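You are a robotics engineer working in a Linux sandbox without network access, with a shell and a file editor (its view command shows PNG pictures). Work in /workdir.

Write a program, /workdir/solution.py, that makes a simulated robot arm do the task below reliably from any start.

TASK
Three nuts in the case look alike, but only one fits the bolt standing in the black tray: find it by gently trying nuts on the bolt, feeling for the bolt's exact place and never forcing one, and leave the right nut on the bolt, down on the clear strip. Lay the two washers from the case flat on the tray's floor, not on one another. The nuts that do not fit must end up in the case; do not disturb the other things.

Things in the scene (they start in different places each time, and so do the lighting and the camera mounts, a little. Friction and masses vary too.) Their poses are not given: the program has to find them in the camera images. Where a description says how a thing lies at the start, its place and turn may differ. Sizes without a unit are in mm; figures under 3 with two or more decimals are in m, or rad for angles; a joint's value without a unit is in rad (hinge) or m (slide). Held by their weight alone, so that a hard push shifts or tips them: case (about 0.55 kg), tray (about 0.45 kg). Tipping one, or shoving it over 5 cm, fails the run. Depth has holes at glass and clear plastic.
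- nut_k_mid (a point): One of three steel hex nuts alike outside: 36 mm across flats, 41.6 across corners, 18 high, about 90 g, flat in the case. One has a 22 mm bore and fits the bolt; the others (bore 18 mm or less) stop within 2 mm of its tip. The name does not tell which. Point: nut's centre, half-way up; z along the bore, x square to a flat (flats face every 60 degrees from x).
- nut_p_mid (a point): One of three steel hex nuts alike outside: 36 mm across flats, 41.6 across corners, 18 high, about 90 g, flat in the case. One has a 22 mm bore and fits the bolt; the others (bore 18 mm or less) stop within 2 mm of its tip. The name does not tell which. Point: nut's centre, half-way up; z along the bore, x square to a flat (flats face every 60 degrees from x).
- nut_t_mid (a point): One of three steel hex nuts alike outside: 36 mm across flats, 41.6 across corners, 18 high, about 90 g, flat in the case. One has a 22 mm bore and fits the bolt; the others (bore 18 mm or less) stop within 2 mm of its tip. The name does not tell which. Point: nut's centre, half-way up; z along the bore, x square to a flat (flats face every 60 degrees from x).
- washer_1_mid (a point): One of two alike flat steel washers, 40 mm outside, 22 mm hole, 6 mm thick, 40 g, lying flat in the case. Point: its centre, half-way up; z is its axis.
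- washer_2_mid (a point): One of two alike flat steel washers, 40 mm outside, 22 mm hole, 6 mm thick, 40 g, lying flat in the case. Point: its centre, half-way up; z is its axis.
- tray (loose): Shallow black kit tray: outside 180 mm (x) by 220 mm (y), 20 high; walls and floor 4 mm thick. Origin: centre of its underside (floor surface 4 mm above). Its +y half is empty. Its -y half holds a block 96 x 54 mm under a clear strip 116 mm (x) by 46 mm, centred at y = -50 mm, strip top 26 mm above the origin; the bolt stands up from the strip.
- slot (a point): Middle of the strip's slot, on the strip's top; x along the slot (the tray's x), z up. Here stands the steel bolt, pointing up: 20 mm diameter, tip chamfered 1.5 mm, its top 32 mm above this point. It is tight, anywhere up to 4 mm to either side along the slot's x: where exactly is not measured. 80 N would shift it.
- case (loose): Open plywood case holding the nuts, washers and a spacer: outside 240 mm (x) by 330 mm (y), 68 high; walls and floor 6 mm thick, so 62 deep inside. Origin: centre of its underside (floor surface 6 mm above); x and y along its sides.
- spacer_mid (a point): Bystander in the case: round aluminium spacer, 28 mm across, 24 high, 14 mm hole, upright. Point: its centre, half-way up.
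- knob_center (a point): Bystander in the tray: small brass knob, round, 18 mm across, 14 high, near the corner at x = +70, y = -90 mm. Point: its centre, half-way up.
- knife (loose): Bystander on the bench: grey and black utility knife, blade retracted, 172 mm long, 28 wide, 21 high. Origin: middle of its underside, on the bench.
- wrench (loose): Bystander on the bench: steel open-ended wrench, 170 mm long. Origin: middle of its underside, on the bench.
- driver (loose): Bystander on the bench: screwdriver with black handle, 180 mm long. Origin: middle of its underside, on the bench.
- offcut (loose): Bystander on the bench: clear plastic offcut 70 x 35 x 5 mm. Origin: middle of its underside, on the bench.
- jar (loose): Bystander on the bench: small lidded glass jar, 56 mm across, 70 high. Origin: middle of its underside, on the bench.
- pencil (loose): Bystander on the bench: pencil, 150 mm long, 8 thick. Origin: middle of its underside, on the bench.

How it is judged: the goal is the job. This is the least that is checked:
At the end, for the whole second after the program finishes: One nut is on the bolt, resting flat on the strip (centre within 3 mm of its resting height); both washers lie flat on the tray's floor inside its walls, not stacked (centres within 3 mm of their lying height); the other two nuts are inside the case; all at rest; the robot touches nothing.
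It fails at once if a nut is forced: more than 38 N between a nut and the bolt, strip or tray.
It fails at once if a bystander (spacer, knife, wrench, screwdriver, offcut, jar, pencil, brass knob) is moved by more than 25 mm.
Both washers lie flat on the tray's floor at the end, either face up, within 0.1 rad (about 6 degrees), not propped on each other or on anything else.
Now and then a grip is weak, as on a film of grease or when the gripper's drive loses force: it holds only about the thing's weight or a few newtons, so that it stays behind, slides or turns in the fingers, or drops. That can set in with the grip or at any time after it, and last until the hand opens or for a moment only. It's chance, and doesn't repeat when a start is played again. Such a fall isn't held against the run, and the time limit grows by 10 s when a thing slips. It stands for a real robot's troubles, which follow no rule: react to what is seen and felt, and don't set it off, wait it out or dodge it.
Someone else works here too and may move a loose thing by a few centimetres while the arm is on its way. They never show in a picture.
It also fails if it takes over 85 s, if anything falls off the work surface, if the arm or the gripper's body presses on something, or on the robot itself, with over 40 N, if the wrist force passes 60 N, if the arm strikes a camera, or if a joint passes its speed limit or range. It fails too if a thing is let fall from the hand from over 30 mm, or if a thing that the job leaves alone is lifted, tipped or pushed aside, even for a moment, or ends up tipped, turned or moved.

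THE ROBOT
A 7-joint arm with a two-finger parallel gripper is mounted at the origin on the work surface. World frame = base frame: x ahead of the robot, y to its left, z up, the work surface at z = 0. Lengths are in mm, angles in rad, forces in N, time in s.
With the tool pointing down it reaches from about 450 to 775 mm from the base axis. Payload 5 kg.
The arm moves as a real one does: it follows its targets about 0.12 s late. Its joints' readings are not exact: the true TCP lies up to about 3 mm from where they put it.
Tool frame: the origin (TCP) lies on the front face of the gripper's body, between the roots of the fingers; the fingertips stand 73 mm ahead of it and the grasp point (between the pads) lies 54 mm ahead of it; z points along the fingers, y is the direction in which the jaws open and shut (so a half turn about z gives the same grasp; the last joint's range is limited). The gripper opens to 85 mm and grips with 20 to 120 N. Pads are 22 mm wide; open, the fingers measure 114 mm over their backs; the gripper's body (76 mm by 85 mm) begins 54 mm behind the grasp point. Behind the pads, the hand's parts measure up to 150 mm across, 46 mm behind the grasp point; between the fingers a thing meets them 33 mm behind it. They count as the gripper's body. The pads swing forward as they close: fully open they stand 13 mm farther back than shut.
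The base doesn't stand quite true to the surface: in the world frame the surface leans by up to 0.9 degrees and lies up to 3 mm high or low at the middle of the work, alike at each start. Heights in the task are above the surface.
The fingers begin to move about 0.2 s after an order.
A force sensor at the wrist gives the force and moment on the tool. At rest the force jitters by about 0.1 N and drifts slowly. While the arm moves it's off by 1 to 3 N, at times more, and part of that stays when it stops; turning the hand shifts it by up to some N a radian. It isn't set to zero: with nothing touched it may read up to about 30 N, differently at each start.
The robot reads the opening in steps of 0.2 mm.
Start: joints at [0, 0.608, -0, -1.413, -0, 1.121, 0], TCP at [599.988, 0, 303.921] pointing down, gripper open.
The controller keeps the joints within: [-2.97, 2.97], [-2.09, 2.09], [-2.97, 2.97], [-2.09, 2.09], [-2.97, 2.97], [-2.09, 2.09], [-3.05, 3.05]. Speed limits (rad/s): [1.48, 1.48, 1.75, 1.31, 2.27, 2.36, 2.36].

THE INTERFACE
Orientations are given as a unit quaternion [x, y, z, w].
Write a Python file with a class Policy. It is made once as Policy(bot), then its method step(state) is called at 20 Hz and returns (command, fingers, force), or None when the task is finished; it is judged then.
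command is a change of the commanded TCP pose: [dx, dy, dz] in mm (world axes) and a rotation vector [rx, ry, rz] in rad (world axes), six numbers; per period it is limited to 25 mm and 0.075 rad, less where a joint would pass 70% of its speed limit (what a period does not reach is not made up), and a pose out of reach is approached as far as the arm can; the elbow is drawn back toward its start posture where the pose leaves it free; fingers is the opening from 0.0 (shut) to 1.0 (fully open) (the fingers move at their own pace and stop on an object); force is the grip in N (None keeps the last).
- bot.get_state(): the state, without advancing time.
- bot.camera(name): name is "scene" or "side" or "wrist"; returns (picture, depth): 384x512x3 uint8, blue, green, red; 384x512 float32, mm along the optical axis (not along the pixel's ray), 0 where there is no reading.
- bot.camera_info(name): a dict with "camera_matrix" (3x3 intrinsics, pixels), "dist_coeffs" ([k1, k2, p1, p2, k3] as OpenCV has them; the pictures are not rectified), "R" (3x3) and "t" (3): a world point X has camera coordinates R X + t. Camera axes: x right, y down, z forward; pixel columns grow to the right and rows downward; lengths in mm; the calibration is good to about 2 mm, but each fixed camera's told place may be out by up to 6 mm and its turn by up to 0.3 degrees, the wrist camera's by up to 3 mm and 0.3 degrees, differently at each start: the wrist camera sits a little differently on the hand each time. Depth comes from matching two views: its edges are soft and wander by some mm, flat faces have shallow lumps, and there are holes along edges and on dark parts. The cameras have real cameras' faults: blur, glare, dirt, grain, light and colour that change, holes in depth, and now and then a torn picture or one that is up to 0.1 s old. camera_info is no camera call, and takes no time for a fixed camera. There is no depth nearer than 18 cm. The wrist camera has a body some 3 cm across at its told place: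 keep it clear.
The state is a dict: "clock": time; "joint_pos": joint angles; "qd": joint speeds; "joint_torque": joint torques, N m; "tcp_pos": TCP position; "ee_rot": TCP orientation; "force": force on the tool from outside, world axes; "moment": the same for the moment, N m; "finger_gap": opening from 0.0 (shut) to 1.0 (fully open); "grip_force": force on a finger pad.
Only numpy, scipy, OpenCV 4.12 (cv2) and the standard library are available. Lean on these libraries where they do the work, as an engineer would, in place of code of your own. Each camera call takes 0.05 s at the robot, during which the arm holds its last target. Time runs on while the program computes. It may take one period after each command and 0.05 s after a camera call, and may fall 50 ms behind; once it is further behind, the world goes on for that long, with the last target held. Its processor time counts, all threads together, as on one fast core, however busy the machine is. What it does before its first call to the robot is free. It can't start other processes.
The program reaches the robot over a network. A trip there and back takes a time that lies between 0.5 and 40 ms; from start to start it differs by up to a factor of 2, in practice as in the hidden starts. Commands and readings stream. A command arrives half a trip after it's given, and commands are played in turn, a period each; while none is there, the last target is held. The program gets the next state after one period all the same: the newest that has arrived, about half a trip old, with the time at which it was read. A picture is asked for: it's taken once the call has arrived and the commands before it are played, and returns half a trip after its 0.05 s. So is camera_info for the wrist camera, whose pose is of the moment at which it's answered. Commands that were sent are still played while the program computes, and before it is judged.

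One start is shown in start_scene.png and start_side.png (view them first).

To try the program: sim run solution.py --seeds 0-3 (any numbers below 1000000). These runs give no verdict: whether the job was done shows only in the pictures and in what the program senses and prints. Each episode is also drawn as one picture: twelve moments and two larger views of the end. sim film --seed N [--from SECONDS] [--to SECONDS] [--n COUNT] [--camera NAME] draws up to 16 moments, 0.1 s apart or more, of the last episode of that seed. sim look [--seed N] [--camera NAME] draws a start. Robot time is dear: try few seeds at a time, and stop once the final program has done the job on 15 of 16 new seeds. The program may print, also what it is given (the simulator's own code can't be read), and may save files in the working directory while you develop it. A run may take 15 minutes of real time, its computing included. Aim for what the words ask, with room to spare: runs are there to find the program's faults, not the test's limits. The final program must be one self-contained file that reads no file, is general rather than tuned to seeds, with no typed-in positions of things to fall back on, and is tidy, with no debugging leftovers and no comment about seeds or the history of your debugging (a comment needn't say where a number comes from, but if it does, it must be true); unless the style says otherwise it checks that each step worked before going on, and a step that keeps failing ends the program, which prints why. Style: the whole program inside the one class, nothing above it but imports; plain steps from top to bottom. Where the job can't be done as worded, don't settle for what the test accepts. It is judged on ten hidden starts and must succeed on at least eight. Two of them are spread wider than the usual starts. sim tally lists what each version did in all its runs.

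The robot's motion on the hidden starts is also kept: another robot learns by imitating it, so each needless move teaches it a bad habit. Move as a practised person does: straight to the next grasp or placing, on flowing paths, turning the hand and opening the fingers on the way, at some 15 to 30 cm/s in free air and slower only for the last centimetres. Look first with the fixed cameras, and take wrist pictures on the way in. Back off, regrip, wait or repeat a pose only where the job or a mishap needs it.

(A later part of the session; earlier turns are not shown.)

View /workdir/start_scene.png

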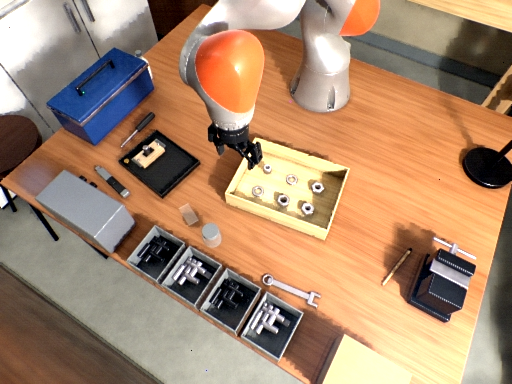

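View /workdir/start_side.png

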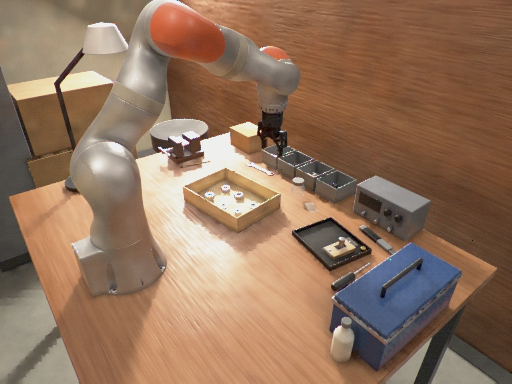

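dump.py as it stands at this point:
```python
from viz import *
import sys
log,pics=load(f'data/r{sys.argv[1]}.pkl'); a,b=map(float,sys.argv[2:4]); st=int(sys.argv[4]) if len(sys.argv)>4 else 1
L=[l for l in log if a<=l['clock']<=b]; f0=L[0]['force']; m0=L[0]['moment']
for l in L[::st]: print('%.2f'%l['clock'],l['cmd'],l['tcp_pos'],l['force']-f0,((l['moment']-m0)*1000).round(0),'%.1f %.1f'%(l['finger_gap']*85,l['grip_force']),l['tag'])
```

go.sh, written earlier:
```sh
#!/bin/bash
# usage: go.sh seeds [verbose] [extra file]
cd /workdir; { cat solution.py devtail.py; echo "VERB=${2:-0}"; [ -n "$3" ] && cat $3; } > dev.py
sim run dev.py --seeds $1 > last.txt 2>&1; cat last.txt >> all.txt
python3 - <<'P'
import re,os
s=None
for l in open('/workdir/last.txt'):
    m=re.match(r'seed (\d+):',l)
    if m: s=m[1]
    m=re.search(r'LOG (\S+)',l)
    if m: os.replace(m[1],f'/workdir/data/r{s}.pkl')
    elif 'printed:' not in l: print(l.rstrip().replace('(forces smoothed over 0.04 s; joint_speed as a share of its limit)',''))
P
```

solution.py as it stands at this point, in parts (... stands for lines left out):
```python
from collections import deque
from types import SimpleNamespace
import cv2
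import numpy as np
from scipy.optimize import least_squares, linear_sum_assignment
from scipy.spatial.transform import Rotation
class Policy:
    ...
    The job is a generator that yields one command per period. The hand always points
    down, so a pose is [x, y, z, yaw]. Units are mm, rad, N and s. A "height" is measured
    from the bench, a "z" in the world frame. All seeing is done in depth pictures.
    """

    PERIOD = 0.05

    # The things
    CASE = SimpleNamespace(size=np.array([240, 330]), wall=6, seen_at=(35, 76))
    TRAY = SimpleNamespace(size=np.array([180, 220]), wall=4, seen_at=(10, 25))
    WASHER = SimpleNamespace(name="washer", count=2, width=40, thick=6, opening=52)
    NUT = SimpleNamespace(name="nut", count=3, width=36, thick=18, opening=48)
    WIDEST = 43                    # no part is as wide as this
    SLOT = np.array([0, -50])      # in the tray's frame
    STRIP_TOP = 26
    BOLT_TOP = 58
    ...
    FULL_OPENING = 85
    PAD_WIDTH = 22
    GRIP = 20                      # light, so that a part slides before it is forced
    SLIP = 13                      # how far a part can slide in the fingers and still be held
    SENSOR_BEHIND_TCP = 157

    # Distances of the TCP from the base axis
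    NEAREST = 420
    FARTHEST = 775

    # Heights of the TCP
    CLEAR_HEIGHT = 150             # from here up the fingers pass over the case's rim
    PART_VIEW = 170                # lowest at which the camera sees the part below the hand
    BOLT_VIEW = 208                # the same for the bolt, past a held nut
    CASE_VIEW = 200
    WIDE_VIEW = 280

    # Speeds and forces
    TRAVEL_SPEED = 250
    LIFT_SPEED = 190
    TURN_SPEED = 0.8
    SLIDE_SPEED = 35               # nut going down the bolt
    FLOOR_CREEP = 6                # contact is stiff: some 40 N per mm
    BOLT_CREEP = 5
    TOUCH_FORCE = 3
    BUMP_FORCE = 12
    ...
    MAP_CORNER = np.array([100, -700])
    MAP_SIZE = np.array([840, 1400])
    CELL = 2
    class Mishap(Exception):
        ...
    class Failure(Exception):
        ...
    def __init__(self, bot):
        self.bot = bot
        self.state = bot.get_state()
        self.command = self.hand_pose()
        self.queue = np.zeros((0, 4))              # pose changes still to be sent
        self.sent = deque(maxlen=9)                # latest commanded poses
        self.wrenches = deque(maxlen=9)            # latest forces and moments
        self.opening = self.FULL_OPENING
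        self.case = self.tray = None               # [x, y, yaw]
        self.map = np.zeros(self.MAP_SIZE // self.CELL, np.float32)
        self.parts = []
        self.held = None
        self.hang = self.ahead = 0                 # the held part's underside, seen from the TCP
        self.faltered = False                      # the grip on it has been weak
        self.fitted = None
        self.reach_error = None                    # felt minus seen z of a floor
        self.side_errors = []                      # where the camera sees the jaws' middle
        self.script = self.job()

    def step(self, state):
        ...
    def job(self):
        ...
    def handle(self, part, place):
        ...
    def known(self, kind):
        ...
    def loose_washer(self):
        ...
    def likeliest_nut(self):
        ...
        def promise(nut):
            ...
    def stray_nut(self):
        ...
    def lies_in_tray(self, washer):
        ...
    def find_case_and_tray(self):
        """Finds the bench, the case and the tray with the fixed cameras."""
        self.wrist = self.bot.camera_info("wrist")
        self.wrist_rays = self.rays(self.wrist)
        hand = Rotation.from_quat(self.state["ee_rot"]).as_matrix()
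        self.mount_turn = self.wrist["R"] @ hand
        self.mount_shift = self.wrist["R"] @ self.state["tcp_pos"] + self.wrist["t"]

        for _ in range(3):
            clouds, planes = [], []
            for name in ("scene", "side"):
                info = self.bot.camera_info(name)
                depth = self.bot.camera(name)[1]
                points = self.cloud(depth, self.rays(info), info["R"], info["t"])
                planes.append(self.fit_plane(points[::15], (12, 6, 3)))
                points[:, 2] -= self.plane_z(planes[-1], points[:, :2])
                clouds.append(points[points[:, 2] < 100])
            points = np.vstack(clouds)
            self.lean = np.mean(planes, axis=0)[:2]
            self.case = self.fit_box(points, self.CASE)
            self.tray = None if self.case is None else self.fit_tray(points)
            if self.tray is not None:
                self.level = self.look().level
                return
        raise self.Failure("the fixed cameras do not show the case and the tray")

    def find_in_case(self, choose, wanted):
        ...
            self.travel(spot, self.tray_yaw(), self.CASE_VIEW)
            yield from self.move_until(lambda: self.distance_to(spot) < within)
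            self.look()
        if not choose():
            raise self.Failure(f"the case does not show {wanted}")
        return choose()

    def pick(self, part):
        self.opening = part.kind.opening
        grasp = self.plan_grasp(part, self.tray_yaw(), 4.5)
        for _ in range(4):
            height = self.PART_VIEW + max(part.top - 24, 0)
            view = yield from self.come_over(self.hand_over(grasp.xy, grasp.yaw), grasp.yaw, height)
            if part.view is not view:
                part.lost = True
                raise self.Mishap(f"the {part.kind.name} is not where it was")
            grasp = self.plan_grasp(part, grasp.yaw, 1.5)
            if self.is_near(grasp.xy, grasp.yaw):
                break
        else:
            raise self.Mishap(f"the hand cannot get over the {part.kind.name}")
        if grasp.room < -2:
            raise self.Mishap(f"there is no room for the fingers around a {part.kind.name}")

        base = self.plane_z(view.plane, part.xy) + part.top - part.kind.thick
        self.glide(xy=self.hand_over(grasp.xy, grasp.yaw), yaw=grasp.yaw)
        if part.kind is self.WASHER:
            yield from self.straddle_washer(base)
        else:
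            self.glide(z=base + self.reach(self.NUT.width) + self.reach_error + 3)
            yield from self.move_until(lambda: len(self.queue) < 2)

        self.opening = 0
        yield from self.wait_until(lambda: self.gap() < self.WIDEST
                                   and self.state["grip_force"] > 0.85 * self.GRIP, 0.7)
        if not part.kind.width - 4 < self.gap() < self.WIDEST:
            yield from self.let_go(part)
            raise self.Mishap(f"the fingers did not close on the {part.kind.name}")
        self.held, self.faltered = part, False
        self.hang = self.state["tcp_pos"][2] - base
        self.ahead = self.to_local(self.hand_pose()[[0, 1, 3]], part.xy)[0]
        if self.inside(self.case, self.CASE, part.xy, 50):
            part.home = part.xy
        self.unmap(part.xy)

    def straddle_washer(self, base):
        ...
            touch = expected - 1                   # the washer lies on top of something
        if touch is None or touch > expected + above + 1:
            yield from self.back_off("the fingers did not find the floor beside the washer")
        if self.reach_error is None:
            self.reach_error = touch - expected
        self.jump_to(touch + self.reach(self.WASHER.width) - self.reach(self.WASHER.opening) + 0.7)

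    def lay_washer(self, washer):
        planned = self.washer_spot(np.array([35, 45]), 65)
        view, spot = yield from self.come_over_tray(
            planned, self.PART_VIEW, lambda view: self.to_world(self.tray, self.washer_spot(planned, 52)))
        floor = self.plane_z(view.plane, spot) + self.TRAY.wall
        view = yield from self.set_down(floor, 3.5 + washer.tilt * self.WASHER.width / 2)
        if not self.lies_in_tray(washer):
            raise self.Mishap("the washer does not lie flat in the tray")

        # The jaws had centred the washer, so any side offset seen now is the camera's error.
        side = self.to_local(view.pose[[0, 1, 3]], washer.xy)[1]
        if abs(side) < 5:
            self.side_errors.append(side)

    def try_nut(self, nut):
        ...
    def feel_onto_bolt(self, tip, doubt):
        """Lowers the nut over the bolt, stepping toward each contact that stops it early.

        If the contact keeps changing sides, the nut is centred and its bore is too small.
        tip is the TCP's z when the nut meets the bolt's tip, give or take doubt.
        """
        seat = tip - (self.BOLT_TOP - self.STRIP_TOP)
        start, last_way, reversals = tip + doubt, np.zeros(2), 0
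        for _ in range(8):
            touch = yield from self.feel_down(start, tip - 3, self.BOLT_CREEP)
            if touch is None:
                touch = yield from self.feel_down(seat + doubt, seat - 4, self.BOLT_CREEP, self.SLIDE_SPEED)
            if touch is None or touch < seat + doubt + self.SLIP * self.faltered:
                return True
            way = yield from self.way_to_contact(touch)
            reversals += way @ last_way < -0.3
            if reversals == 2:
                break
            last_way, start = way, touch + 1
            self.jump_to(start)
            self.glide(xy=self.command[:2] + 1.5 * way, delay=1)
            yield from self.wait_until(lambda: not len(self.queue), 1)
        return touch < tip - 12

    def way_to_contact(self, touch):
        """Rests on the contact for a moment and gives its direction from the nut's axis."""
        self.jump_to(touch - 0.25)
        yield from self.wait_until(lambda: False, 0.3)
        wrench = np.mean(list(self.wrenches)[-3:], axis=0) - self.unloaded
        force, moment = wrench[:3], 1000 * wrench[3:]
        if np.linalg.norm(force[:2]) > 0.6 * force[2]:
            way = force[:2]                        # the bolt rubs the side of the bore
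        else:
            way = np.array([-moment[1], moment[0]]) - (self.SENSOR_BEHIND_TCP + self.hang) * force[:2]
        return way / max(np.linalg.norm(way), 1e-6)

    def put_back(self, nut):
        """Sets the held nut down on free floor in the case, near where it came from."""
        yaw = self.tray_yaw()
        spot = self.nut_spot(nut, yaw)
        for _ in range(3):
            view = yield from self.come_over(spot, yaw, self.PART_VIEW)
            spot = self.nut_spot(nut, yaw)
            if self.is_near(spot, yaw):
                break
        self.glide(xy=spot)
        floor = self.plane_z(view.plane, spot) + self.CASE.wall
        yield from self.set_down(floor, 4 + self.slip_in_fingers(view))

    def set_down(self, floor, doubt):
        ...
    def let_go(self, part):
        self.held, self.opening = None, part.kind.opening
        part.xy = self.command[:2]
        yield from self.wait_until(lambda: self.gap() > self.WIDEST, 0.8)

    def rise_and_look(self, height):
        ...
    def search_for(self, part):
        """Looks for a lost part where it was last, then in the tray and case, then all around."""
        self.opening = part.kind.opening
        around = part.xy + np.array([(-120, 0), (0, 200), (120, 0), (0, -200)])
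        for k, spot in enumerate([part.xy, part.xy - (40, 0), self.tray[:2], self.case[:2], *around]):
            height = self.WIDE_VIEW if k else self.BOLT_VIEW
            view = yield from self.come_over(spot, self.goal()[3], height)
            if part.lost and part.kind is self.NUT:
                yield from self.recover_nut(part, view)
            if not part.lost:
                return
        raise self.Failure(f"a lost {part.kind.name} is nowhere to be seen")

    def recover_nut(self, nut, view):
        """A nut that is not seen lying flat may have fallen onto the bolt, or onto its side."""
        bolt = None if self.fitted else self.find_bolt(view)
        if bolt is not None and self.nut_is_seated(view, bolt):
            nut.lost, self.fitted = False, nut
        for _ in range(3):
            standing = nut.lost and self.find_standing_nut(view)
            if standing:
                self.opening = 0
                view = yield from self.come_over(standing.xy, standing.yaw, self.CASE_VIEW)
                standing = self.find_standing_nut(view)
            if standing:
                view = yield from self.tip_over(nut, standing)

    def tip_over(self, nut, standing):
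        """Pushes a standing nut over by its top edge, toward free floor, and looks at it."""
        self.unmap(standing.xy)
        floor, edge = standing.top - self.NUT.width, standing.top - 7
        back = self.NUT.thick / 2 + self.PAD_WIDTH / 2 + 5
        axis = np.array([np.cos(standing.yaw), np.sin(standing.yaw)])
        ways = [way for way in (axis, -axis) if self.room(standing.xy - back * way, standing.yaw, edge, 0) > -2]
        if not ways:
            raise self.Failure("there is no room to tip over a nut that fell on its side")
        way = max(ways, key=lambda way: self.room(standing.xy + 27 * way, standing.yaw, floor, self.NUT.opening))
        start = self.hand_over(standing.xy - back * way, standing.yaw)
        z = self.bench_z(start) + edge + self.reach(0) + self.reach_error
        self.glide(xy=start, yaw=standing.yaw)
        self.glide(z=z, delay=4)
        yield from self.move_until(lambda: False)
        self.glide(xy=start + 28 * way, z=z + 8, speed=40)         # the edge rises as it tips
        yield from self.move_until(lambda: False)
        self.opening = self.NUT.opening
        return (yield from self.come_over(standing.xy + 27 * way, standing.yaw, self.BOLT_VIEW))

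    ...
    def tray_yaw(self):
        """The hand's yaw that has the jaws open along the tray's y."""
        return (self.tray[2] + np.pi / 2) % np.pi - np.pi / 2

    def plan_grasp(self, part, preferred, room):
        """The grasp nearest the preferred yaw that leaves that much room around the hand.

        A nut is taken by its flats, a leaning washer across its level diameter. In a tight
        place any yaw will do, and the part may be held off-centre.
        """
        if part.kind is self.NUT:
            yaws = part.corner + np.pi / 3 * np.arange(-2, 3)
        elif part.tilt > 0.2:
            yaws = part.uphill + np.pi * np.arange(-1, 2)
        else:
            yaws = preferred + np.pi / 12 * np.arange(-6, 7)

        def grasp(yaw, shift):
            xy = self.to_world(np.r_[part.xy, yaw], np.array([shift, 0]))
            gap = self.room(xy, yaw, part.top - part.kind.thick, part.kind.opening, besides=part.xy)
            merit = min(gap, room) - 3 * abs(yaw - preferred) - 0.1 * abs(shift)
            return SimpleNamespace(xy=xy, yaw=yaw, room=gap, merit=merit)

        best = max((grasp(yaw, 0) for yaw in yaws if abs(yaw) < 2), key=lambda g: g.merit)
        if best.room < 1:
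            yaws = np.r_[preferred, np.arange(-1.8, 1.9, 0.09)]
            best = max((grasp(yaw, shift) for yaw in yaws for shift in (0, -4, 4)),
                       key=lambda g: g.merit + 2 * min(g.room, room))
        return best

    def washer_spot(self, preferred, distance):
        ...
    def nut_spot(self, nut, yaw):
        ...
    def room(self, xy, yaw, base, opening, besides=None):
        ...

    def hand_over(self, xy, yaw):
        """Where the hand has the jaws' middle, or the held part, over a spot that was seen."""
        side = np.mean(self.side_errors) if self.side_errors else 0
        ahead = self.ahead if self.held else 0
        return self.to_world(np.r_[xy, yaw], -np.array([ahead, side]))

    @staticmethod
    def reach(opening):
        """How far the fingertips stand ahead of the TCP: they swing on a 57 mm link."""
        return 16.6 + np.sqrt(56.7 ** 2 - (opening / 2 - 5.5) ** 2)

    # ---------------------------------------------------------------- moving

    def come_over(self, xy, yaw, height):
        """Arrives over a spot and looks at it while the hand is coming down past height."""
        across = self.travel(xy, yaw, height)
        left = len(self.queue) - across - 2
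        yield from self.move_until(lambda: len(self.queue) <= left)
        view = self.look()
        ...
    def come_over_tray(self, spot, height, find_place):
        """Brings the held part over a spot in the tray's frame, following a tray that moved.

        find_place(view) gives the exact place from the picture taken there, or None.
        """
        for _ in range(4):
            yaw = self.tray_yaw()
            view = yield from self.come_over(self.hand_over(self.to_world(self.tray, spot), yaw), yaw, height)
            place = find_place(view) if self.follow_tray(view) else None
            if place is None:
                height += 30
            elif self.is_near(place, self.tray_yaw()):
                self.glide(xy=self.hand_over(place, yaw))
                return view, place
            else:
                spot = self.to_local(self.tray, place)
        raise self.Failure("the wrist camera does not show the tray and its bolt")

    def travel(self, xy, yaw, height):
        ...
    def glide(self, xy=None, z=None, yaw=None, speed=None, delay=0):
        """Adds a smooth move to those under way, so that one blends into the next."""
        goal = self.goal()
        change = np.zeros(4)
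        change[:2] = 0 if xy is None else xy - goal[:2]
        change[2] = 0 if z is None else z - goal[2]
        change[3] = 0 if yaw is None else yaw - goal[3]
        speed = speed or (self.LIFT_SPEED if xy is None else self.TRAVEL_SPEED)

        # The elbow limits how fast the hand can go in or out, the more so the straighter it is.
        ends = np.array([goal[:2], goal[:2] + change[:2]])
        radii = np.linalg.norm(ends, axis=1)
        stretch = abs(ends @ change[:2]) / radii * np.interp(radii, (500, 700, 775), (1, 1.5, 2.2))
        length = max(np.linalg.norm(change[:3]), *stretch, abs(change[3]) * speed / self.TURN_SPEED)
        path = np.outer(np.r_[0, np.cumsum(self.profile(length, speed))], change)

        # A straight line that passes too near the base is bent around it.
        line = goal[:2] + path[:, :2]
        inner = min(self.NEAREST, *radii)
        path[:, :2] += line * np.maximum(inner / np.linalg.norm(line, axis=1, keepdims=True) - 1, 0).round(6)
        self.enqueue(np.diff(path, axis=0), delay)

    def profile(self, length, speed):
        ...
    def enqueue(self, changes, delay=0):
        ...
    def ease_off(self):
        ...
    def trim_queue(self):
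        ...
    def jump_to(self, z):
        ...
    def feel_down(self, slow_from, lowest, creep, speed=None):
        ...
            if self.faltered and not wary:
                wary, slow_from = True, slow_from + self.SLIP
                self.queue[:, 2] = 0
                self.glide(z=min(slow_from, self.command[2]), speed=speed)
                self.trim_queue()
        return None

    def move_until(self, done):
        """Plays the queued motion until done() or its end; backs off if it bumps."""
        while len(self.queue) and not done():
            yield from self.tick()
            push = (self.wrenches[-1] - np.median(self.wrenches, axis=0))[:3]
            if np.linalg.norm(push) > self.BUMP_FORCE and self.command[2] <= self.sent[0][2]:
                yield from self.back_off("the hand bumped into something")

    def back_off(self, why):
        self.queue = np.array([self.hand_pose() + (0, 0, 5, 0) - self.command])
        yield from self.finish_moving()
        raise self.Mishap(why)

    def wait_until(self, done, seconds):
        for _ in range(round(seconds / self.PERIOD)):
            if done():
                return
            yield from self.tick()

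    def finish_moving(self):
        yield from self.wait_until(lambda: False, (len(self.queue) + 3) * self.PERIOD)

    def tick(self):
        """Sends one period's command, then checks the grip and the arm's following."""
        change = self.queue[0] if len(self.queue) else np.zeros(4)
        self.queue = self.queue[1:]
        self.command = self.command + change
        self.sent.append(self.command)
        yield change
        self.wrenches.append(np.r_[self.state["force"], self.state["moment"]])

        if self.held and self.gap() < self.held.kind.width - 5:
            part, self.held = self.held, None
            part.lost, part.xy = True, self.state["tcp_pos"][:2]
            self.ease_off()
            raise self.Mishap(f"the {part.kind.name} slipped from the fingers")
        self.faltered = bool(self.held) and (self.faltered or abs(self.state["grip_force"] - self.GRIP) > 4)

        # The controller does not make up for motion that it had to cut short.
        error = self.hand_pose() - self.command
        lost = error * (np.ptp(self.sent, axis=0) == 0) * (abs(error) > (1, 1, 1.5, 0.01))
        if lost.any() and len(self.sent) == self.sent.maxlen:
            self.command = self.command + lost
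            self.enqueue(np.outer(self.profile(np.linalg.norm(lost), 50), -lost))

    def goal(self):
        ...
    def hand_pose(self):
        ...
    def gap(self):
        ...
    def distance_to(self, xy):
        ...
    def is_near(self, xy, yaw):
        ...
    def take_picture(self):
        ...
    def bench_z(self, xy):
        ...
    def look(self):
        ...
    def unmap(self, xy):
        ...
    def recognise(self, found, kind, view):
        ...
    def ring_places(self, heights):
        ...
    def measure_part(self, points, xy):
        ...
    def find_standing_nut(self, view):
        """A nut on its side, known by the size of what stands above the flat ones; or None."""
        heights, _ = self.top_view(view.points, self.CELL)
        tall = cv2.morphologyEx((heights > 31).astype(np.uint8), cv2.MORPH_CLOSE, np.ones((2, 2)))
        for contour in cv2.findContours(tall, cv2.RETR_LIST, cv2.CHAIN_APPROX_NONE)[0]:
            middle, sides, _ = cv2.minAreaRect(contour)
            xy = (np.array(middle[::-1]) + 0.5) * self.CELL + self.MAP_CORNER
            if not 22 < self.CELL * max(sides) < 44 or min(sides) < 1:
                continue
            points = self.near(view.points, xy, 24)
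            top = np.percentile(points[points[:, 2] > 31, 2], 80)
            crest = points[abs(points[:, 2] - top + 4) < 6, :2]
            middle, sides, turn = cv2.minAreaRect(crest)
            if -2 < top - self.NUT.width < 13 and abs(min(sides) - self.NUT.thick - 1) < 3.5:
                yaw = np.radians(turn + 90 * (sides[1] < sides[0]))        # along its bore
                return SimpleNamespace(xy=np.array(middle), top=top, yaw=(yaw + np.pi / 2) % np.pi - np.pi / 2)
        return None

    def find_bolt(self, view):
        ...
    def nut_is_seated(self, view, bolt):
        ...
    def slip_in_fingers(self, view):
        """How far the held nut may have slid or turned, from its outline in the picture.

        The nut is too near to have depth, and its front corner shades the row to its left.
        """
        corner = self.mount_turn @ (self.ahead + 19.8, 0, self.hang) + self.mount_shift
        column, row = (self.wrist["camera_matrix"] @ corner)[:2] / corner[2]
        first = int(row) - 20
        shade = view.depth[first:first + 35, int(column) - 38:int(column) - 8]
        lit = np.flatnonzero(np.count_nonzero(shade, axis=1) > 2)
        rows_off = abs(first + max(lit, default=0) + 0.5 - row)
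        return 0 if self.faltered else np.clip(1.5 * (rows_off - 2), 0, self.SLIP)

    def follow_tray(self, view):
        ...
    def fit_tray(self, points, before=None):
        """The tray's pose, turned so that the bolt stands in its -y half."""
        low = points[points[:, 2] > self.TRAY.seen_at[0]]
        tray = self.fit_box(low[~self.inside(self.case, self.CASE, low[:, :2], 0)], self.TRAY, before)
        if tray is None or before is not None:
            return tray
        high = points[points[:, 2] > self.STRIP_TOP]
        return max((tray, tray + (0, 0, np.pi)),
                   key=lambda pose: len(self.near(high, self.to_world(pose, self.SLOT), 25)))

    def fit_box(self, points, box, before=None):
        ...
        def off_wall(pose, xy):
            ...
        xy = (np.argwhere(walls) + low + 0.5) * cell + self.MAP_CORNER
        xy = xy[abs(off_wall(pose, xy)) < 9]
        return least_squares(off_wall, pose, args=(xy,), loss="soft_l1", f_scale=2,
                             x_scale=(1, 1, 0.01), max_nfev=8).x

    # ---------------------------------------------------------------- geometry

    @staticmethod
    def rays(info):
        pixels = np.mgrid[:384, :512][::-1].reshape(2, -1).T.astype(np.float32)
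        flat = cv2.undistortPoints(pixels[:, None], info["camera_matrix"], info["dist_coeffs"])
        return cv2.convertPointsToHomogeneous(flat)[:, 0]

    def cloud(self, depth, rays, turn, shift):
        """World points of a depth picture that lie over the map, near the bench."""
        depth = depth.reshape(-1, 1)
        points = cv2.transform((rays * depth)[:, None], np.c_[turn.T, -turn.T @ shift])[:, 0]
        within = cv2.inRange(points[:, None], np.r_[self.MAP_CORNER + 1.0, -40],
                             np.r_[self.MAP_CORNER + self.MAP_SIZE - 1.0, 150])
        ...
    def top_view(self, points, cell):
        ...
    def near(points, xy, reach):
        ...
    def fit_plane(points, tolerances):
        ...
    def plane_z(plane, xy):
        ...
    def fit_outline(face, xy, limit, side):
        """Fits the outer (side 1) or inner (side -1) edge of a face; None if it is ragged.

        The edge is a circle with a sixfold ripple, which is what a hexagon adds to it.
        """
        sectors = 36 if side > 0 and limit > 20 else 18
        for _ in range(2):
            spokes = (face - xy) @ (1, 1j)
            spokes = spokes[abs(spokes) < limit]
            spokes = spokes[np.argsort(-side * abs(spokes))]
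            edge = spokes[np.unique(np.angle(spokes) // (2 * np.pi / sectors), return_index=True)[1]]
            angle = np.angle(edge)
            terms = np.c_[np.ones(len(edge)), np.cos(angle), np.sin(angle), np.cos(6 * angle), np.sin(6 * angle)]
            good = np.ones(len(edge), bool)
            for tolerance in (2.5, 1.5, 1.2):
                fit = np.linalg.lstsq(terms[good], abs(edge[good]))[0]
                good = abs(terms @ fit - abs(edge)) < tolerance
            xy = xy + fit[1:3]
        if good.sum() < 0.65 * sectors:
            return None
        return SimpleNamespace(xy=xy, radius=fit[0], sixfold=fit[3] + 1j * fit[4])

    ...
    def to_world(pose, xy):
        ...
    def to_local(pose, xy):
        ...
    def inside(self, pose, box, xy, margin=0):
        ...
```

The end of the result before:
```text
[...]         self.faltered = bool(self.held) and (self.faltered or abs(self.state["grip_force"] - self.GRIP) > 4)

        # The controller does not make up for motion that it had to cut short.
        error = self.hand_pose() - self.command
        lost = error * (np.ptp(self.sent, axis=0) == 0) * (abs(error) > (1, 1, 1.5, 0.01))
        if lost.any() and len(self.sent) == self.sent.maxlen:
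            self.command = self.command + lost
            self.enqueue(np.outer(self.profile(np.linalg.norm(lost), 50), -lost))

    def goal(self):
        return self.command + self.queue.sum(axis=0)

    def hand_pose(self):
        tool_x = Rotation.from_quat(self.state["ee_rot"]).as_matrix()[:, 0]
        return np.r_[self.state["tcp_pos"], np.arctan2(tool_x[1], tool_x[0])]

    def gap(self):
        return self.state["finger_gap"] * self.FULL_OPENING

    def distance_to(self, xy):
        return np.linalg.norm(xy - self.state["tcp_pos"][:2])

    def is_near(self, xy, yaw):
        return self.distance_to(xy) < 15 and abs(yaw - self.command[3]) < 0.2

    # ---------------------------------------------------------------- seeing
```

```bash
cd /workdir; python3 - <<'E'
s=open('/workdir/solution.py').read()
def rep(a,b,n=1):
    global s
    assert s.count(a)==n,(s.count(a),a); s=s.replace(a,b)
def between(a,b,new):
    global s
    i=s.index(a); j=s.index(b,i); s=s[:i]+new+s[j:]
rep("if part.lost and part.kind is self.NUT:","if part.kind is self.NUT:")
rep('"""A nut that is not seen lying flat may have fallen onto the bolt, or onto its side."""','"""A lost nut may have slid down the bolt by itself, or have fallen onto its side."""')
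rep("height = self.PART_VIEW + max(part.top - 24, 0)\n            view","view")
rep('''        grasp = self.plan_grasp(part, self.tray_yaw(), 4.5)
''','''        grasp = self.plan_grasp(part, self.tray_yaw(), 4.5)
        height = self.PART_VIEW + max(part.top - 24, 0) + 10 * (part.attempts - 1)
''')
rep('''    def pick(self, part):
''','''    def pick(self, part):
        """Comes down over a part, looks at it once more on the way, and grips it."""
''')
rep('''    def lay_washer(self, washer):
        planned = self.washer_spot(np.array([35, 45]), 65)
        view, spot = yield from self.come_over_tray(
            planned, self.PART_VIEW, lambda view: self.to_world(self.tray, self.washer_spot(planned, 52)))
''','''    def lay_washer(self, washer):
        """Lays the held washer on free floor in the tray."""
        planned = self.washer_spot(np.array([35, 45]), 65)
        view, spot = yield from self.come_over_tray(
            planned, self.PART_VIEW, lambda _: self.to_world(self.tray, self.washer_spot(planned, 52)))
''')
rep("self.move_until(lambda: False)","self.move_until()",2)
rep("def move_until(self, done):","def move_until(self, done=lambda: False):")
rep("yield from self.wait_until(lambda: False, 0.3)","yield from self.wait(0.3)")
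rep("yield from self.wait_until(lambda: False, (len(self.queue) + 3) * self.PERIOD)","yield from self.wait((len(self.queue) + 3) * self.PERIOD)")
rep("yield from self.wait_until(lambda: not len(self.queue), 1)","yield from self.wait(len(self.queue) * self.PERIOD)")
rep('''self.wait_until(lambda: self.gap() < self.WIDEST
                                   and self.state["grip_force"] > 0.85 * self.GRIP, 0.7)''','''self.wait(0.7, until=lambda: self.gap() < self.WIDEST
                             and self.state["grip_force"] > 0.85 * self.GRIP)''')
rep("self.wait_until(lambda: self.gap() > self.WIDEST, 0.8)","self.wait(0.8, until=lambda: self.gap() > self.WIDEST)")
rep('''    def wait_until(self, done, seconds):
        for _ in range(round(seconds / self.PERIOD)):
            if done():''','''    def wait(self, seconds, until=lambda: False):
        for _ in range(round(seconds / self.PERIOD)):
            if until():''')
rep('''        self.opening = self.FULL_OPENING
        self.case = self.tray = None               # [x, y, yaw]
''','''        self.unloaded = np.zeros(6)                # their reading just before a touch
        self.opening = self.FULL_OPENING

        self.wrist = bot.camera_info("wrist")
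        self.wrist_rays = self.rays(self.wrist)
        hand = Rotation.from_quat(self.state["ee_rot"]).as_matrix()
        self.mount_turn = self.wrist["R"] @ hand   # from the tool frame to the camera's
        self.mount_shift = self.wrist["R"] @ self.state["tcp_pos"] + self.wrist["t"]

        self.level = self.lean = None              # the bench's z is level + lean . xy
        self.case = self.tray = None               # [x, y, yaw]
''')
between('        self.wrist = self.bot.camera_info("wrist")','        for _ in range(3):\n            clouds','')
rep("        self.fitted = None\n","        self.fitted = None                         # the nut that is down on the strip\n")
rep("# lowest at which the camera sees the part below the hand","# the camera sees the part below the hand, past the fingers")
rep("# the same for the bolt, past a held nut","# it sees the bolt below the hand, past a held nut")
rep("they swing on a 57 mm link.","they swing forward on an arc.")
rep('''    CASE = SimpleNamespace(size''','''    CASE = SimpleNamespace(size''')
rep("    # The things\n","    # The things. A box's floor is as thick as its wall; seen_at are the heights it is found by.\n")
rep('''        ways = [way for way in (axis, -axis) if self.room(standing.xy - back * way, standing.yaw, edge, 0) > -2]
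''','''        ways = [way for way in (axis, -axis)
                if self.room(standing.xy - back * way, standing.yaw, edge, 0) > -2]
''')
rep('''        way = max(ways, key=lambda way: self.room(standing.xy + 27 * way, standing.yaw, floor, self.NUT.opening))
''','''        way = max(ways, key=lambda way:
                  self.room(standing.xy + fall * way, standing.yaw, floor, self.NUT.opening))
''')
rep("standing.xy + 27 * way","standing.xy + fall * way")
rep("        axis = np.array([np.cos(standing","        fall = self.NUT.thick / 2 + self.NUT.width / 2\n        axis = np.array([np.cos(standing")
rep('''                return SimpleNamespace(xy=np.array(middle), top=top, yaw=(yaw + np.pi / 2) % np.pi - np.pi / 2)
''','''                return SimpleNamespace(xy=np.array(middle), top=top, yaw=self.least_turn(yaw))
''')
rep("return (self.tray[2] + np.pi / 2) % np.pi - np.pi / 2","return self.least_turn(self.tray[2])")
rep('''    @staticmethod
    def to_world(''','''    @staticmethod
    def least_turn(yaw):
        """A half turn gives the same grasp; this is the smaller of the two yaws."""
        return (yaw + np.pi / 2) % np.pi - np.pi / 2

    @staticmethod
    def to_world(''')
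rep('''            terms = np.c_[np.ones(len(edge)), np.cos(angle), np.sin(angle), np.cos(6 * angle), np.sin(6 * angle)]
''','''            terms = np.c_[np.ones(len(edge)), np.cos(angle), np.sin(angle),
                          np.cos(6 * angle), np.sin(6 * angle)]
''')
rep('''            view = yield from self.come_over(self.hand_over(self.to_world(self.tray, spot), yaw), yaw, height)
''','''            aim = self.hand_over(self.to_world(self.tray, spot), yaw)
            view = yield from self.come_over(aim, yaw, height)
''')
rep('''        path[:, :2] += line * np.maximum(inner / np.linalg.norm(line, axis=1, keepdims=True) - 1, 0).round(6)
''','''        bulge = np.maximum(inner / np.linalg.norm(line, axis=1, keepdims=True) - 1, 0)
        path[:, :2] += line * bulge.round(6)
''')
rep('''        self.faltered = bool(self.held) and (self.faltered or abs(self.state["grip_force"] - self.GRIP) > 4)
''','''        uneven = abs(self.state["grip_force"] - self.GRIP) > 4
        self.faltered = bool(self.held) and (self.faltered or uneven)
''')
rep('''                touch = yield from self.feel_down(seat + doubt, seat - 4, self.BOLT_CREEP, self.SLIDE_SPEED)
''','''                touch = yield from self.feel_down(seat + doubt, seat - 4, self.BOLT_CREEP,
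                                                  self.SLIDE_SPEED)
''')
rep("low[:, :2], 0)]","low[:, :2])]")
rep('''        corner = self.mount_turn @''','''        if self.faltered:
            return 0                               # feel_down allows for the greatest slip
        corner = self.mount_turn @''')
rep("return 0 if self.faltered else np.clip","return np.clip")
open('/workdir/solution.py','w').write(s)
E
awk 'length>106{print FILENAME": "FNR": "length}' solution.py; wc -l solution.py; python3 -m pyflakes solution.py 2>&1 | head -3
cat > inj_onbolt.py <<'E'
_Q=Policy
class Policy(_Q):
    # test: the nut leaves the fingers when it is part of the way down the bolt
    _done=False
    def step(s,st):
        r=super().step(st)
        if r and not s._done and s.held and s.held.kind is s.NUT and s.inside(s.tray,s.TRAY,st['tcp_pos'][:2]) and st['tcp_pos'][2]<128:
            if s.gap()>36.5: s._done=True; s.say('INJECT',st['tcp_pos'].round())
            return r[0],42/85,r[2]
        return r
E
./go.sh 60 0 inj_onbolt.py; ./go.sh 61 0 inj_move.py | grep -v -e MOVED -e TRAY;  ./go.sh 62 0 inj_wrong.py | grep -v ' way '
```

```text
965 solution.py
seed 60: ran (34.25 s, 0.11 s of it while the program computed)
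  peaks : {'wrist_N': 22.07, 'joint_speed': 0.39}
    26.17 try [21.9 21.5 22.3] [18.2, 21.9, 16.8] side [-1.36 -1.58] reach -1.2 ahead -0.0
    31.03 INJECT [415. 189. 120.]
    31.38 feel True nut from 104.0 to 97.0 touch 114.8 (-10.8 below slow)
    32.44 seated True nut-bolt [0.86 0.22]
    Done: the nut is down on the strip and both washers lie in the tray.
seed 60 drawn, picture: /workdir/pics/film_84_60.png
1 run
seed 61: ran (53.24 s, 0.23 s of it while the program computed)
  peaks : {'wrist_N': 12.87, 'joint_speed': 0.43}
    0.33 INJECT [-36.79  15.27   0.11]
    0.33 GRASP room 0.3 yaw 0.27 pref 0.31 [-4. -1.]
    4.70 INJECT [-33.67   3.71   0.13]
    10.79 INJECT [21.44 16.56 -0.01]
    13.8 s: the washer is not where it was
    14.67 INJECT [-16.58  39.3    0.13]
    16.1 s: the washer is not where it was
    17.86 INJECT [ 27.19 -31.52  -0.07]
    17.91 GRASP room -0.5 yaw -0.81 pref 0.32 [-3.  3.]
    23.59 INJECT [-32.52  22.87  -0.09]
    30.53 INJECT [14.54 42.53  0.1 ]
    30.53 GRASP room -2.8 yaw -0.90 pref 0.32 [-2.  3.]
    34.77 try [22.6 22.  22.4 21.9 22.  22.  22.  22.8 21.9 21.9] [18.2, 16.8, 22.0] side [1.44 1.49] reach -1.3 ahead -0.0
    34.77 INJECT [-20.16 -16.52   0.08]
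    35.2 s: the nut slipped from the fingers
    36.18 INJECT [15.53 20.25  0.05]
    36.18 GRASP room 3.7 yaw 0.63 pref 0.40 [3. 2.]
    38.8 s: the nut is not where it was
    39.51 INJECT [ 22.46 -33.4   -0.11]
    43.29 try [22.6 22.  22.4 21.9 22.  22.  22.  22.8 21.9 21.9 22.2 22.2 21.9 22.2] [18.2, 16.8, 22.0] side [1.44 1.49] reach -1.3 ahead -0.1
    43.29 INJECT [-16.91 -29.16   0.  ]
    51.43 seated True nut-bolt [ 0.14 -0.36]
    Done: the nut is down on the strip and both washers lie in the tray.
seed 61 drawn, picture: /workdir/pics/film_85_61.png
1 run
seed 62: ran (62.43 s, 0.13 s of it while the program computed)
  peaks : {'wrist_N': 31.65, 'joint_speed': 0.49}
    23.63 try [17.2 17.1 17. ] [17.1, 22.3, 18.3] side [0.71 0.74] reach -1.6 ahead -0.0
    30.60 feel False nut from 106.4 to 97.7 touch 127.9 (-21.4 below slow)
    31.30 feel False nut from 106.4 to 97.7 touch 127.8 (-21.4 below slow)
    31.6 s: this nut does not go on the bolt
    39.49 try [19.2 18.4 18.  18.2 18.2 17.9 18.3] [17.0, 21.9, 18.2] side [0.71 0.74] reach -1.6 ahead -0.1
    44.30 feel False nut from 134.0 to 131.6 touch 133.6 (0.4 below slow)
    45.15 feel False nut from 134.6 to 131.6 touch 133.5 (1.1 below slow)
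    46.00 feel False nut from 134.5 to 131.6 touch 133.4 (1.1 below slow)
    46.3 s: this nut does not go on the bolt
    53.39 try [23.1 22.3 21.5 21.6 22. ] [17.0, 22.0, 18.2] side [0.71 0.74] reach -1.6 ahead -0.1
    60.62 seated True nut-bolt [0.78 0.02]
    Done: the nut is down on the strip and both washers lie in the tray.
seed 62 drawn, picture: /workdir/pics/film_86_62.png
1 run
```

```bash
cd /workdir; grep -n "way" last.txt | head -12; python3 dump.py 62 27.2 32 | cut -c1-150 | sed 's/try_nut\/try_nut\/feel_onto_bolt\///'
```

```text
6:    28.20 way [1.  0.1] [-0.01 -0.1   3.09 -0.02 -0.05 -0.01]
7:    29.60 way [-0.1   0.99] [ 0.07  0.1   1.82  0.09 -0.01  0.01]
9:    30.90 way [ 0.78 -0.63] [ 1.75 -1.42  1.63 -0.34 -0.38  0.01]
11:    31.60 way [0.02 1.  ] [ 0.05  2.41  3.14  0.49 -0.03 -0.02]
14:    43.90 way [ 0.27 -0.96] [-1.63  0.07  6.08 -0.03  0.36  0.01]
16:    44.60 way [-0.92  0.38] [0.37 0.59 4.85 0.18 0.03 0.01]
18:    45.45 way [0.12 0.99] [-0.17  0.03  3.49  0.12  0.02 -0.  ]
20:    46.30 way [ 0.52 -0.85] [ 1.15 -1.87  2.61 -0.39 -0.26  0.  ]
27.20 [543.15 222.75 137.17   0.27] [543.04 222.7  138.29] [0. 0. 0.] [0. 0. 0.] 35.3 19.5 feel_down/feel_down
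27.25 [543.15 222.75 136.92   0.27] [543.08 222.72 137.84] [-0.08  0.39  0.69] [ -4. -13. -14.] 35.3 19.5 feel_down/fee
27.30 [543.15 222.75 136.67   0.27] [543.1  222.74 137.51] [-0.07  0.54  0.63] [-2.  2. -7.] 35.3 19.5 feel_down/feel_d
27.35 [543.15 222.75 136.42   0.27] [543.13 222.75 137.24] [-0.13  0.73  0.85] [-13.   1.  -9.] 35.3 19.5 feel_down/fee
27.40 [543.15 222.75 136.17   0.27] [543.11 222.75 136.98] [-0.24  0.86  0.75] [ 13. -17.  -2.] 35.3 19.5 feel_down/fee
27.45 [543.15 222.75 135.92   0.27] [543.13 222.74 136.72] [-0.47  0.77  0.72] [ -1. -14. -12.] 35.3 19.5 feel_down/fee
27.50 [543.15 222.75 135.67   0.27] [543.15 222.77 136.49] [-0.17  0.65  0.48] [ -1.   6. -14.] 35.3 19.5 feel_down/fee
27.55 [543.15 222.75 135.42   0.27] [543.12 222.74 136.21] [-0.2   0.67  0.62] [-9. -9. -4.] 35.3 19.5 feel_down/feel_d
27.60 [543.15 222.75 135.17   0.27] [543.15 222.74 135.98] [0.09 0.45 0.68] [-15.  -6. -23.] 35.3 19.5 feel_down/feel_d
27.65 [543.15 222.75 134.92   0.27] [543.15 222.76 135.73] [0.15 0.45 0.59] [-9. -9.  1.] 35.3 19.5 feel_down/feel_down
27.70 [543.15 222.75 134.67   0.27] [543.12 222.75 135.46] [0.17 0.62 0.61] [  0. -16. -19.] 35.3 19.5 feel_down/feel_d
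27.75 [543.15 222.75 134.42   0.27] [543.11 222.75 135.19] [0.38 0.58 0.56] [-2. -7. -6.] 35.3 19.5 feel_down/feel_down
27.80 [543.15 222.75 134.17   0.27] [543.13 222.75 134.97] [0.02 0.6  0.55] [-16. -24. -13.] 35.3 19.5 feel_down/feel_d
27.85 [543.15 222.75 133.92   0.27] [543.12 222.74 134.7 ] [-0.13  0.49  1.24] [-8.  1. -3.] 35.3 19.5 feel_down/feel_d
27.90 [543.15 222.75 134.25   0.27] [543.15 222.76 134.5 ] [0.17 0.34 2.63] [-22. -33. -19.] 35.3 19.4 way_to_contact/w
27.95 [543.15 222.75 134.25   0.27] [543.22 222.8  134.33] [0.48 0.76 2.88] [-36. -91.  -6.] 35.3 19.5 way_to_contact/w
28.00 [543.15 222.75 134.25   0.27] [543.19 222.8  134.18] [0.45 0.5  2.98] [ -5. -75.  -6.] 35.3 19.5 way_to_contact/w
28.05 [543.15 222.75 134.25   0.27] [543.17 222.76 134.2 ] [0.47 0.44 2.48] [-14. -72.  -5.] 35.3 19.4 way_to_contact/w
28.10 [543.15 222.75 134.25   0.27] [543.2  222.79 134.27] [0.43 0.46 2.13] [-16. -53. -14.] 35.3 19.4 way_to_contact/w
28.15 [543.15 222.75 134.25   0.27] [543.18 222.77 134.26] [0.41 0.5  2.07] [-20. -53. -14.] 35.3 19.4 way_to_contact/w
28.20 [543.15 222.75 135.5    0.27] [543.19 222.77 134.27] [0.39 0.46 2.13] [-15. -58. -20.] 35.3 19.4 wait
28.25 [543.53 222.78 135.5    0.27] [543.19 222.76 134.28] [0.37 0.5  1.93] [-15. -63. -21.] 35.3 19.4 wait
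28.30 [544.27 222.86 135.5    0.27] [543.16 222.75 134.53] [ 0.03  0.4  -0.  ] [-7. -7. -7.] 35.3 19.2 wait
28.35 [544.65 222.89 135.5    0.27] [543.22 222.77 135.  ] [-0.15  0.37  0.51] [14.  7.  1.] 35.3 19.2 wait
28.40 [544.65 222.89 135.25   0.27] [543.54 222.81 135.28] [-0.03  0.48  0.58] [-9. -7. -9.] 35.3 19.2 feel_down/feel_d
28.45 [544.65 222.89 135.     0.27] [544.03 222.83 135.4 ] [0.22 0.34 0.51] [  4. -27. -15.] 35.3 19.2 feel_down/feel_d
28.50 [544.65 222.89 134.75   0.27] [544.37 222.84 135.38] [0.14 0.2  0.63] [  2. -14. -19.] 35.3 19.2 feel_down/feel_d
28.55 [544.65 222.89 134.5    0.27] [544.52 222.9  135.23] [0.11 0.41 0.51] [ 7. -9.  4.] 35.3 19.2 feel_down/feel_down
28.60 [544.65 222.89 134.25   0.27] [544.57 222.94 135.01] [0.07 0.16 0.4 ] [ -5. -17. -15.] 35.3 19.2 feel_down/feel_d
28.65 [544.65 222.89 134.     0.27] [544.61 222.93 134.79] [0.08 0.26 0.38] [-11.  -8. -14.] 35.3 19.2 feel_down/feel_d
28.70 [544.65 222.89 133.75   0.27] [544.61 222.88 134.53] [0.2  0.27 0.53] [  9. -15. -17.] 35.3 19.2 feel_down/feel_d
28.75 [544.65 222.89 133.5    0.27] [544.63 222.9  134.31] [0.33 0.37 2.51] [ 17. -43. -31.] 35.3 19.4 feel_down/feel_d
28.80 [544.65 222.89 133.25   0.27] [544.68 222.93 134.1 ] [0.44 0.36 2.88] [  5. -66.   1.] 35.3 19.5 feel_down/feel_d
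28.85 [544.65 222.89 133.     0.27] [544.73 222.93 133.91] [0.33 0.5  3.03] [ 17. -73. -15.] 35.3 19.6 feel_down/feel_d
28.90 [544.65 222.89 132.75   0.27] [544.72 222.93 133.65] [0.61 0.34 2.97] [ 10. -87.  -7.] 35.3 19.8 feel_down/feel_d
28.95 [544.65 222.89 132.5    0.27] [544.72 222.94 133.4 ] [0.54 0.27 2.99] [ 21. -85.  -2.] 35.3 19.9 feel_down/feel_d
29.00 [544.65 222.89 132.25   0.27] [544.7  222.93 133.14] [0.51 0.18 3.13] [ 25. -68.   4.] 35.3 20.1 feel_down/feel_d
29.05 [544.65 222.89 132.     0.27] [544.71 222.94 132.91] [0.6  0.16 3.31] [ 50. -59. -14.] 35.3 20.2 feel_down/feel_d
29.10 [544.65 222.89 131.75   0.27] [544.7  222.97 132.64] [0.58 0.14 3.33] [ 38. -56.  -8.] 35.3 20.4 feel_down/feel_d
29.15 [544.65 222.89 131.5    0.27] [544.72 222.92 132.41] [0.51 0.32 3.45] [ 55. -44. -19.] 35.3 19.6 feel_down/feel_d
29.20 [544.65 222.89 131.25   0.27] [544.7  222.95 132.15] [0.15 0.14 3.28] [ 49. -61. -20.] 35.3 19.5 feel_down/feel_d
29.25 [544.65 222.89 131.     0.27] [544.7  222.97 131.91] [0.01 0.5  3.3 ] [ 66. -32.  -5.] 35.3 19.5 feel_down/feel_d
29.30 [544.65 222.89 131.41   0.27] [544.71 222.95 131.66] [0.43 0.48 3.51] [ 82. -44. -11.] 35.3 19.5 way_to_contact/w
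29.35 [544.65 222.89 131.41   0.27] [544.7  222.97 131.42] [0.43 0.41 3.27] [ 84. -45.  -5.] 35.3 19.5 way_to_contact/w
29.40 [544.65 222.89 131.41   0.27] [544.68 222.96 131.29] [0.3  0.41 3.16] [105. -40. -27.] 35.3 19.5 way_to_contact/w
29.45 [544.65 222.89 131.41   0.27] [544.7  222.93 131.37] [0.25 0.25 2.84] [ 87. -39.  -6.] 35.3 19.4 way_to_contact/w
29.50 [544.65 222.89 131.41   0.27] [544.66 222.94 131.39] [0.17 0.32 2.43] [ 94. -29.  -7.] 35.3 19.4 way_to_contact/w
29.55 [544.65 222.89 131.41   0.27] [544.67 222.95 131.41] [0.15 0.47 2.23] [ 97. -14.   8.] 35.3 19.4 way_to_contact/w
29.60 [544.65 222.89 132.66   0.27] [544.67 222.95 131.42] [0.14 0.51 2.32] [ 81. -13.  -6.] 35.3 19.4 wait
29.65 [544.61 223.27 132.66   0.27] [544.65 222.95 131.41] [0.26 0.51 2.09] [109. -37. -22.] 35.3 19.4 wait
29.70 [544.53 224.01 132.66   0.27] [544.63 222.95 131.69] [0.04 0.31 0.71] [ 31. -19.  -3.] 35.3 19.2 wait
29.75 [544.5  224.39 132.66   0.27] [544.62 222.98 132.16] [-0.16 -0.16  0.67] [-16.  -2. -14.] 35.3 19.2 wait
29.80 [544.5  224.39 132.41   0.27] [544.59 223.28 132.42] [ 0.03 -0.14  0.63] [-16. -15. -13.] 35.3 19.2 feel_down/fee
29.85 [544.5  224.39 132.16   0.27] [544.54 223.77 132.54] [0.01 0.09 0.59] [-3. -6.  3.] 35.3 19.2 feel_down/feel_down
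29.90 [544.5  224.39 131.91   0.27] [544.52 224.15 132.55] [-0.06  0.52  0.89] [  9.   3. -18.] 35.3 19.2 feel_down/fee
29.95 [544.5  224.39 131.66   0.27] [544.49 224.32 132.39] [0.   0.35 0.91] [ 15. -26.  -4.] 35.3 19.2 feel_down/feel_d
30.00 [544.5  224.39 131.41   0.27] [544.47 224.4  132.2 ] [0.01 0.21 0.78] [ -6.  -6. -12.] 35.3 19.2 feel_down/feel_d
30.05 [544.5  224.39 131.16   0.27] [544.48 224.36 131.95] [0.11 0.26 1.27] [-29.   6.  -9.] 35.3 19.3 feel_down/feel_d
30.10 [544.5  224.39 130.91   0.27] [544.48 224.36 131.72] [0.24 0.19 2.64] [-47. -24. -23.] 35.3 19.4 feel_down/feel_d
30.15 [544.5  224.39 130.66   0.27] [544.51 224.43 131.52] [0.21 0.03 3.36] [-58. -25. -12.] 35.3 19.6 feel_down/feel_d
30.20 [544.5  224.39 130.41   0.27] [544.54 224.41 131.3 ] [0.24 0.27 3.35] [-65. -45.  -0.] 35.3 19.7 feel_down/feel_d
30.25 [544.5  224.39 130.16   0.27] [544.55 224.4  131.06] [ 0.43 -0.06  3.39] [-68. -43.  12.] 35.3 19.9 feel_down/fee
30.30 [544.5  224.39 129.91   0.27] [544.56 224.42 130.85] [ 0.3  -0.04  3.47] [-66. -41.  -3.] 35.3 20.1 feel_down/fee
30.35 [544.5  224.39 129.68   0.27] [544.56 224.43 130.57] [0.31 0.15 3.34] [-55. -35. -18.] 35.3 20.2 feel_down/feel_d
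30.40 [544.5  224.39 128.84   0.27] [544.56 224.4  130.31] [0.28 0.45 3.24] [-58. -43.   9.] 35.3 20.1 feel_down/feel_d
30.45 [544.5  224.39 127.39   0.27] [544.56 224.41 130.06] [0.6  0.47 3.48] [-61. -21. -22.] 35.5 19.6 feel_down/feel_d
30.50 [544.5  224.39 125.72   0.27] [544.58 224.42 129.7 ] [0.28 0.31 3.79] [-54. -37.  -5.] 35.5 19.5 feel_down/feel_d
30.55 [544.5  224.39 124.04   0.27] [544.58 224.41 128.94] [0.42 0.11 3.83] [-54. -23. -15.] 35.5 19.5 feel_down/feel_d
30.60 [544.5  224.39 127.61   0.27] [544.65 224.43 127.86] [ 0.16 -1.31 19.48] [-544.   14.  -23.] 35.5 21.5 way_to_con
30.65 [544.5  224.39 127.61   0.27] [545.01 224.43 126.95] [ 1.42 -5.45 36.52] [-1365.   -38.   -10.] 35.5 23.6 way_to_
30.70 [544.5  224.39 127.61   0.27] [545.25 224.31 126.81] [ 2.05 -5.13 26.51] [-1301.  -208.   -12.] 35.5 22.7 way_to_
30.75 [544.5  224.39 127.61   0.27] [545.15 224.25 127.34] [ 3.01 -2.14 10.12] [-633. -615.    3.] 35.5 20.6 way_to_con
30.80 [544.5  224.39 127.61   0.27] [544.95 224.26 127.6 ] [ 2.3  -1.33  5.7 ] [-409. -458.   -1.] 35.5 20.1 way_to_con
30.85 [544.5  224.39 127.61   0.27] [544.8  224.3  127.69] [ 1.79 -1.2   4.82] [-387. -400.    8.] 35.5 20.0 way_to_con
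30.90 [544.5  224.39 128.86   0.27] [544.76 224.34 127.74] [ 2.05 -1.29  4.55] [-395. -397.   -1.] 35.5 20.0 wait
30.95 [544.79 224.15 128.86   0.27] [544.74 224.32 127.75] [ 2.11 -1.07  4.2 ] [-371. -390.   12.] 35.5 19.9 wait
31.00 [545.37 223.68 128.86   0.27] [544.65 224.3  127.97] [ 0.97 -0.84  1.57] [-257. -170.  -11.] 35.5 19.9 wait
31.05 [545.66 223.44 128.86   0.27] [544.62 224.23 128.39] [0.19 0.39 1.  ] [-52. -20. -18.] 35.5 20.0 wait
31.10 [545.66 223.44 128.62   0.27] [544.81 224.13 128.65] [-0.07  0.43  0.45] [ 22. -37.  -4.] 35.5 20.1 feel_down/fee
31.15 [545.66 223.44 127.76   0.27] [545.17 223.84 128.76] [0.29 0.03 1.02] [-7.  0.  9.] 35.5 20.1 feel_down/feel_down
31.20 [545.66 223.44 126.27   0.27] [545.45 223.6  128.77] [0.35 0.17 0.99] [  9.  -6. -15.] 35.5 20.1 feel_down/feel_d
31.25 [545.66 223.44 124.54   0.27] [545.57 223.52 128.44] [0.22 0.4  1.13] [  7.  -5. -18.] 35.5 20.1 feel_down/feel_d
31.30 [545.66 223.44 127.54   0.27] [545.67 223.52 127.79] [-0.43  1.82  4.96] [360.  74. -37.] 35.5 20.5 way_to_contac
31.35 [545.66 223.44 127.54   0.27] [545.8  223.67 126.87] [-3.25  1.76 30.3 ] [208. 938.  16.] 35.5 23.5 way_to_contac
31.40 [545.66 223.44 127.54   0.27] [545.91 223.71 126.82] [-3.44  1.1  23.86] [171. 919. -14.] 35.5 22.9 way_to_contac
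31.45 [545.66 223.44 127.54   0.27] [545.89 223.73 127.3 ] [-0.5   2.49  8.63] [440. 139. -32.] 35.5 21.0 way_to_contac
31.50 [545.66 223.44 127.54   0.27] [545.82 223.73 127.5 ] [0.34 2.62 4.88] [474. -49. -20.] 35.5 20.6 way_to_contact/w
31.55 [545.66 223.44 127.54   0.27] [545.78 223.7  127.6 ] [0.26 2.2  4.24] [410. -72. -26.] 35.5 20.5 way_to_contact/w
31.60 [545.66 223.44 127.76   0.27] [545.77 223.66 127.63] [0.59 2.48 3.68] [442. -82. -18.] 35.5 20.4 try_nut/try_nut/move_until
31.65 [545.66 223.44 128.76   0.27] [545.75 223.67 127.64] [0.61 2.42 3.63] [433. -76. -29.] 35.5 20.4 try_nut/try_nut/move_until
31.70 [545.66 223.44 131.17   0.27] [545.71 223.64 127.67] [0.57 2.39 3.04] [386. -50. -20.] 35.5 20.4 try_nut/try_nut/move_until
31.75 [545.66 223.44 135.4    0.27] [545.68 223.59 127.95] [0.67 1.3  0.94] [188.  -9.  -6.] 35.5 20.2 try_nut/try_nut/move_until
31.80 [545.66 223.44 141.46   0.27] [545.58 223.49 128.86] [ 0.84  0.26 -0.39] [ -5. -19. -12.] 35.5 20.1 try_nut/try_nut/move_until
31.85 [545.66 223.44 148.93   0.27] [545.54 223.41 130.97] [ 0.41  0.22 -0.56] [ -2. -14.  -6.] 35.5 20.1 try_nut/try_nut/move_until
31.90 [545.67 223.12 159.21   0.27] [545.53 223.4  134.67] [-0.06  0.36 -1.14] [ -3. -21.  -3.] 35.5 20.1 try_nut/try_nut/put_back/come_over/move_unti
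31.95 [545.72 221.67 171.74   0.27] [545.53 223.36 139.96] [ 1.16  1.55 -1.35] [-12. -10. -16.] 35.5 20.1 try_nut/try_nut/put_back/come_over/move_unti
32.00 [545.85 218.16 182.24   0.27] [545.56 223.26 147.14] [ 0.64  0.57 -1.88] [  8. -16.  -5.] 35.5 20.1 try_nut/try_nut/put_back/come_over/move_unti
```

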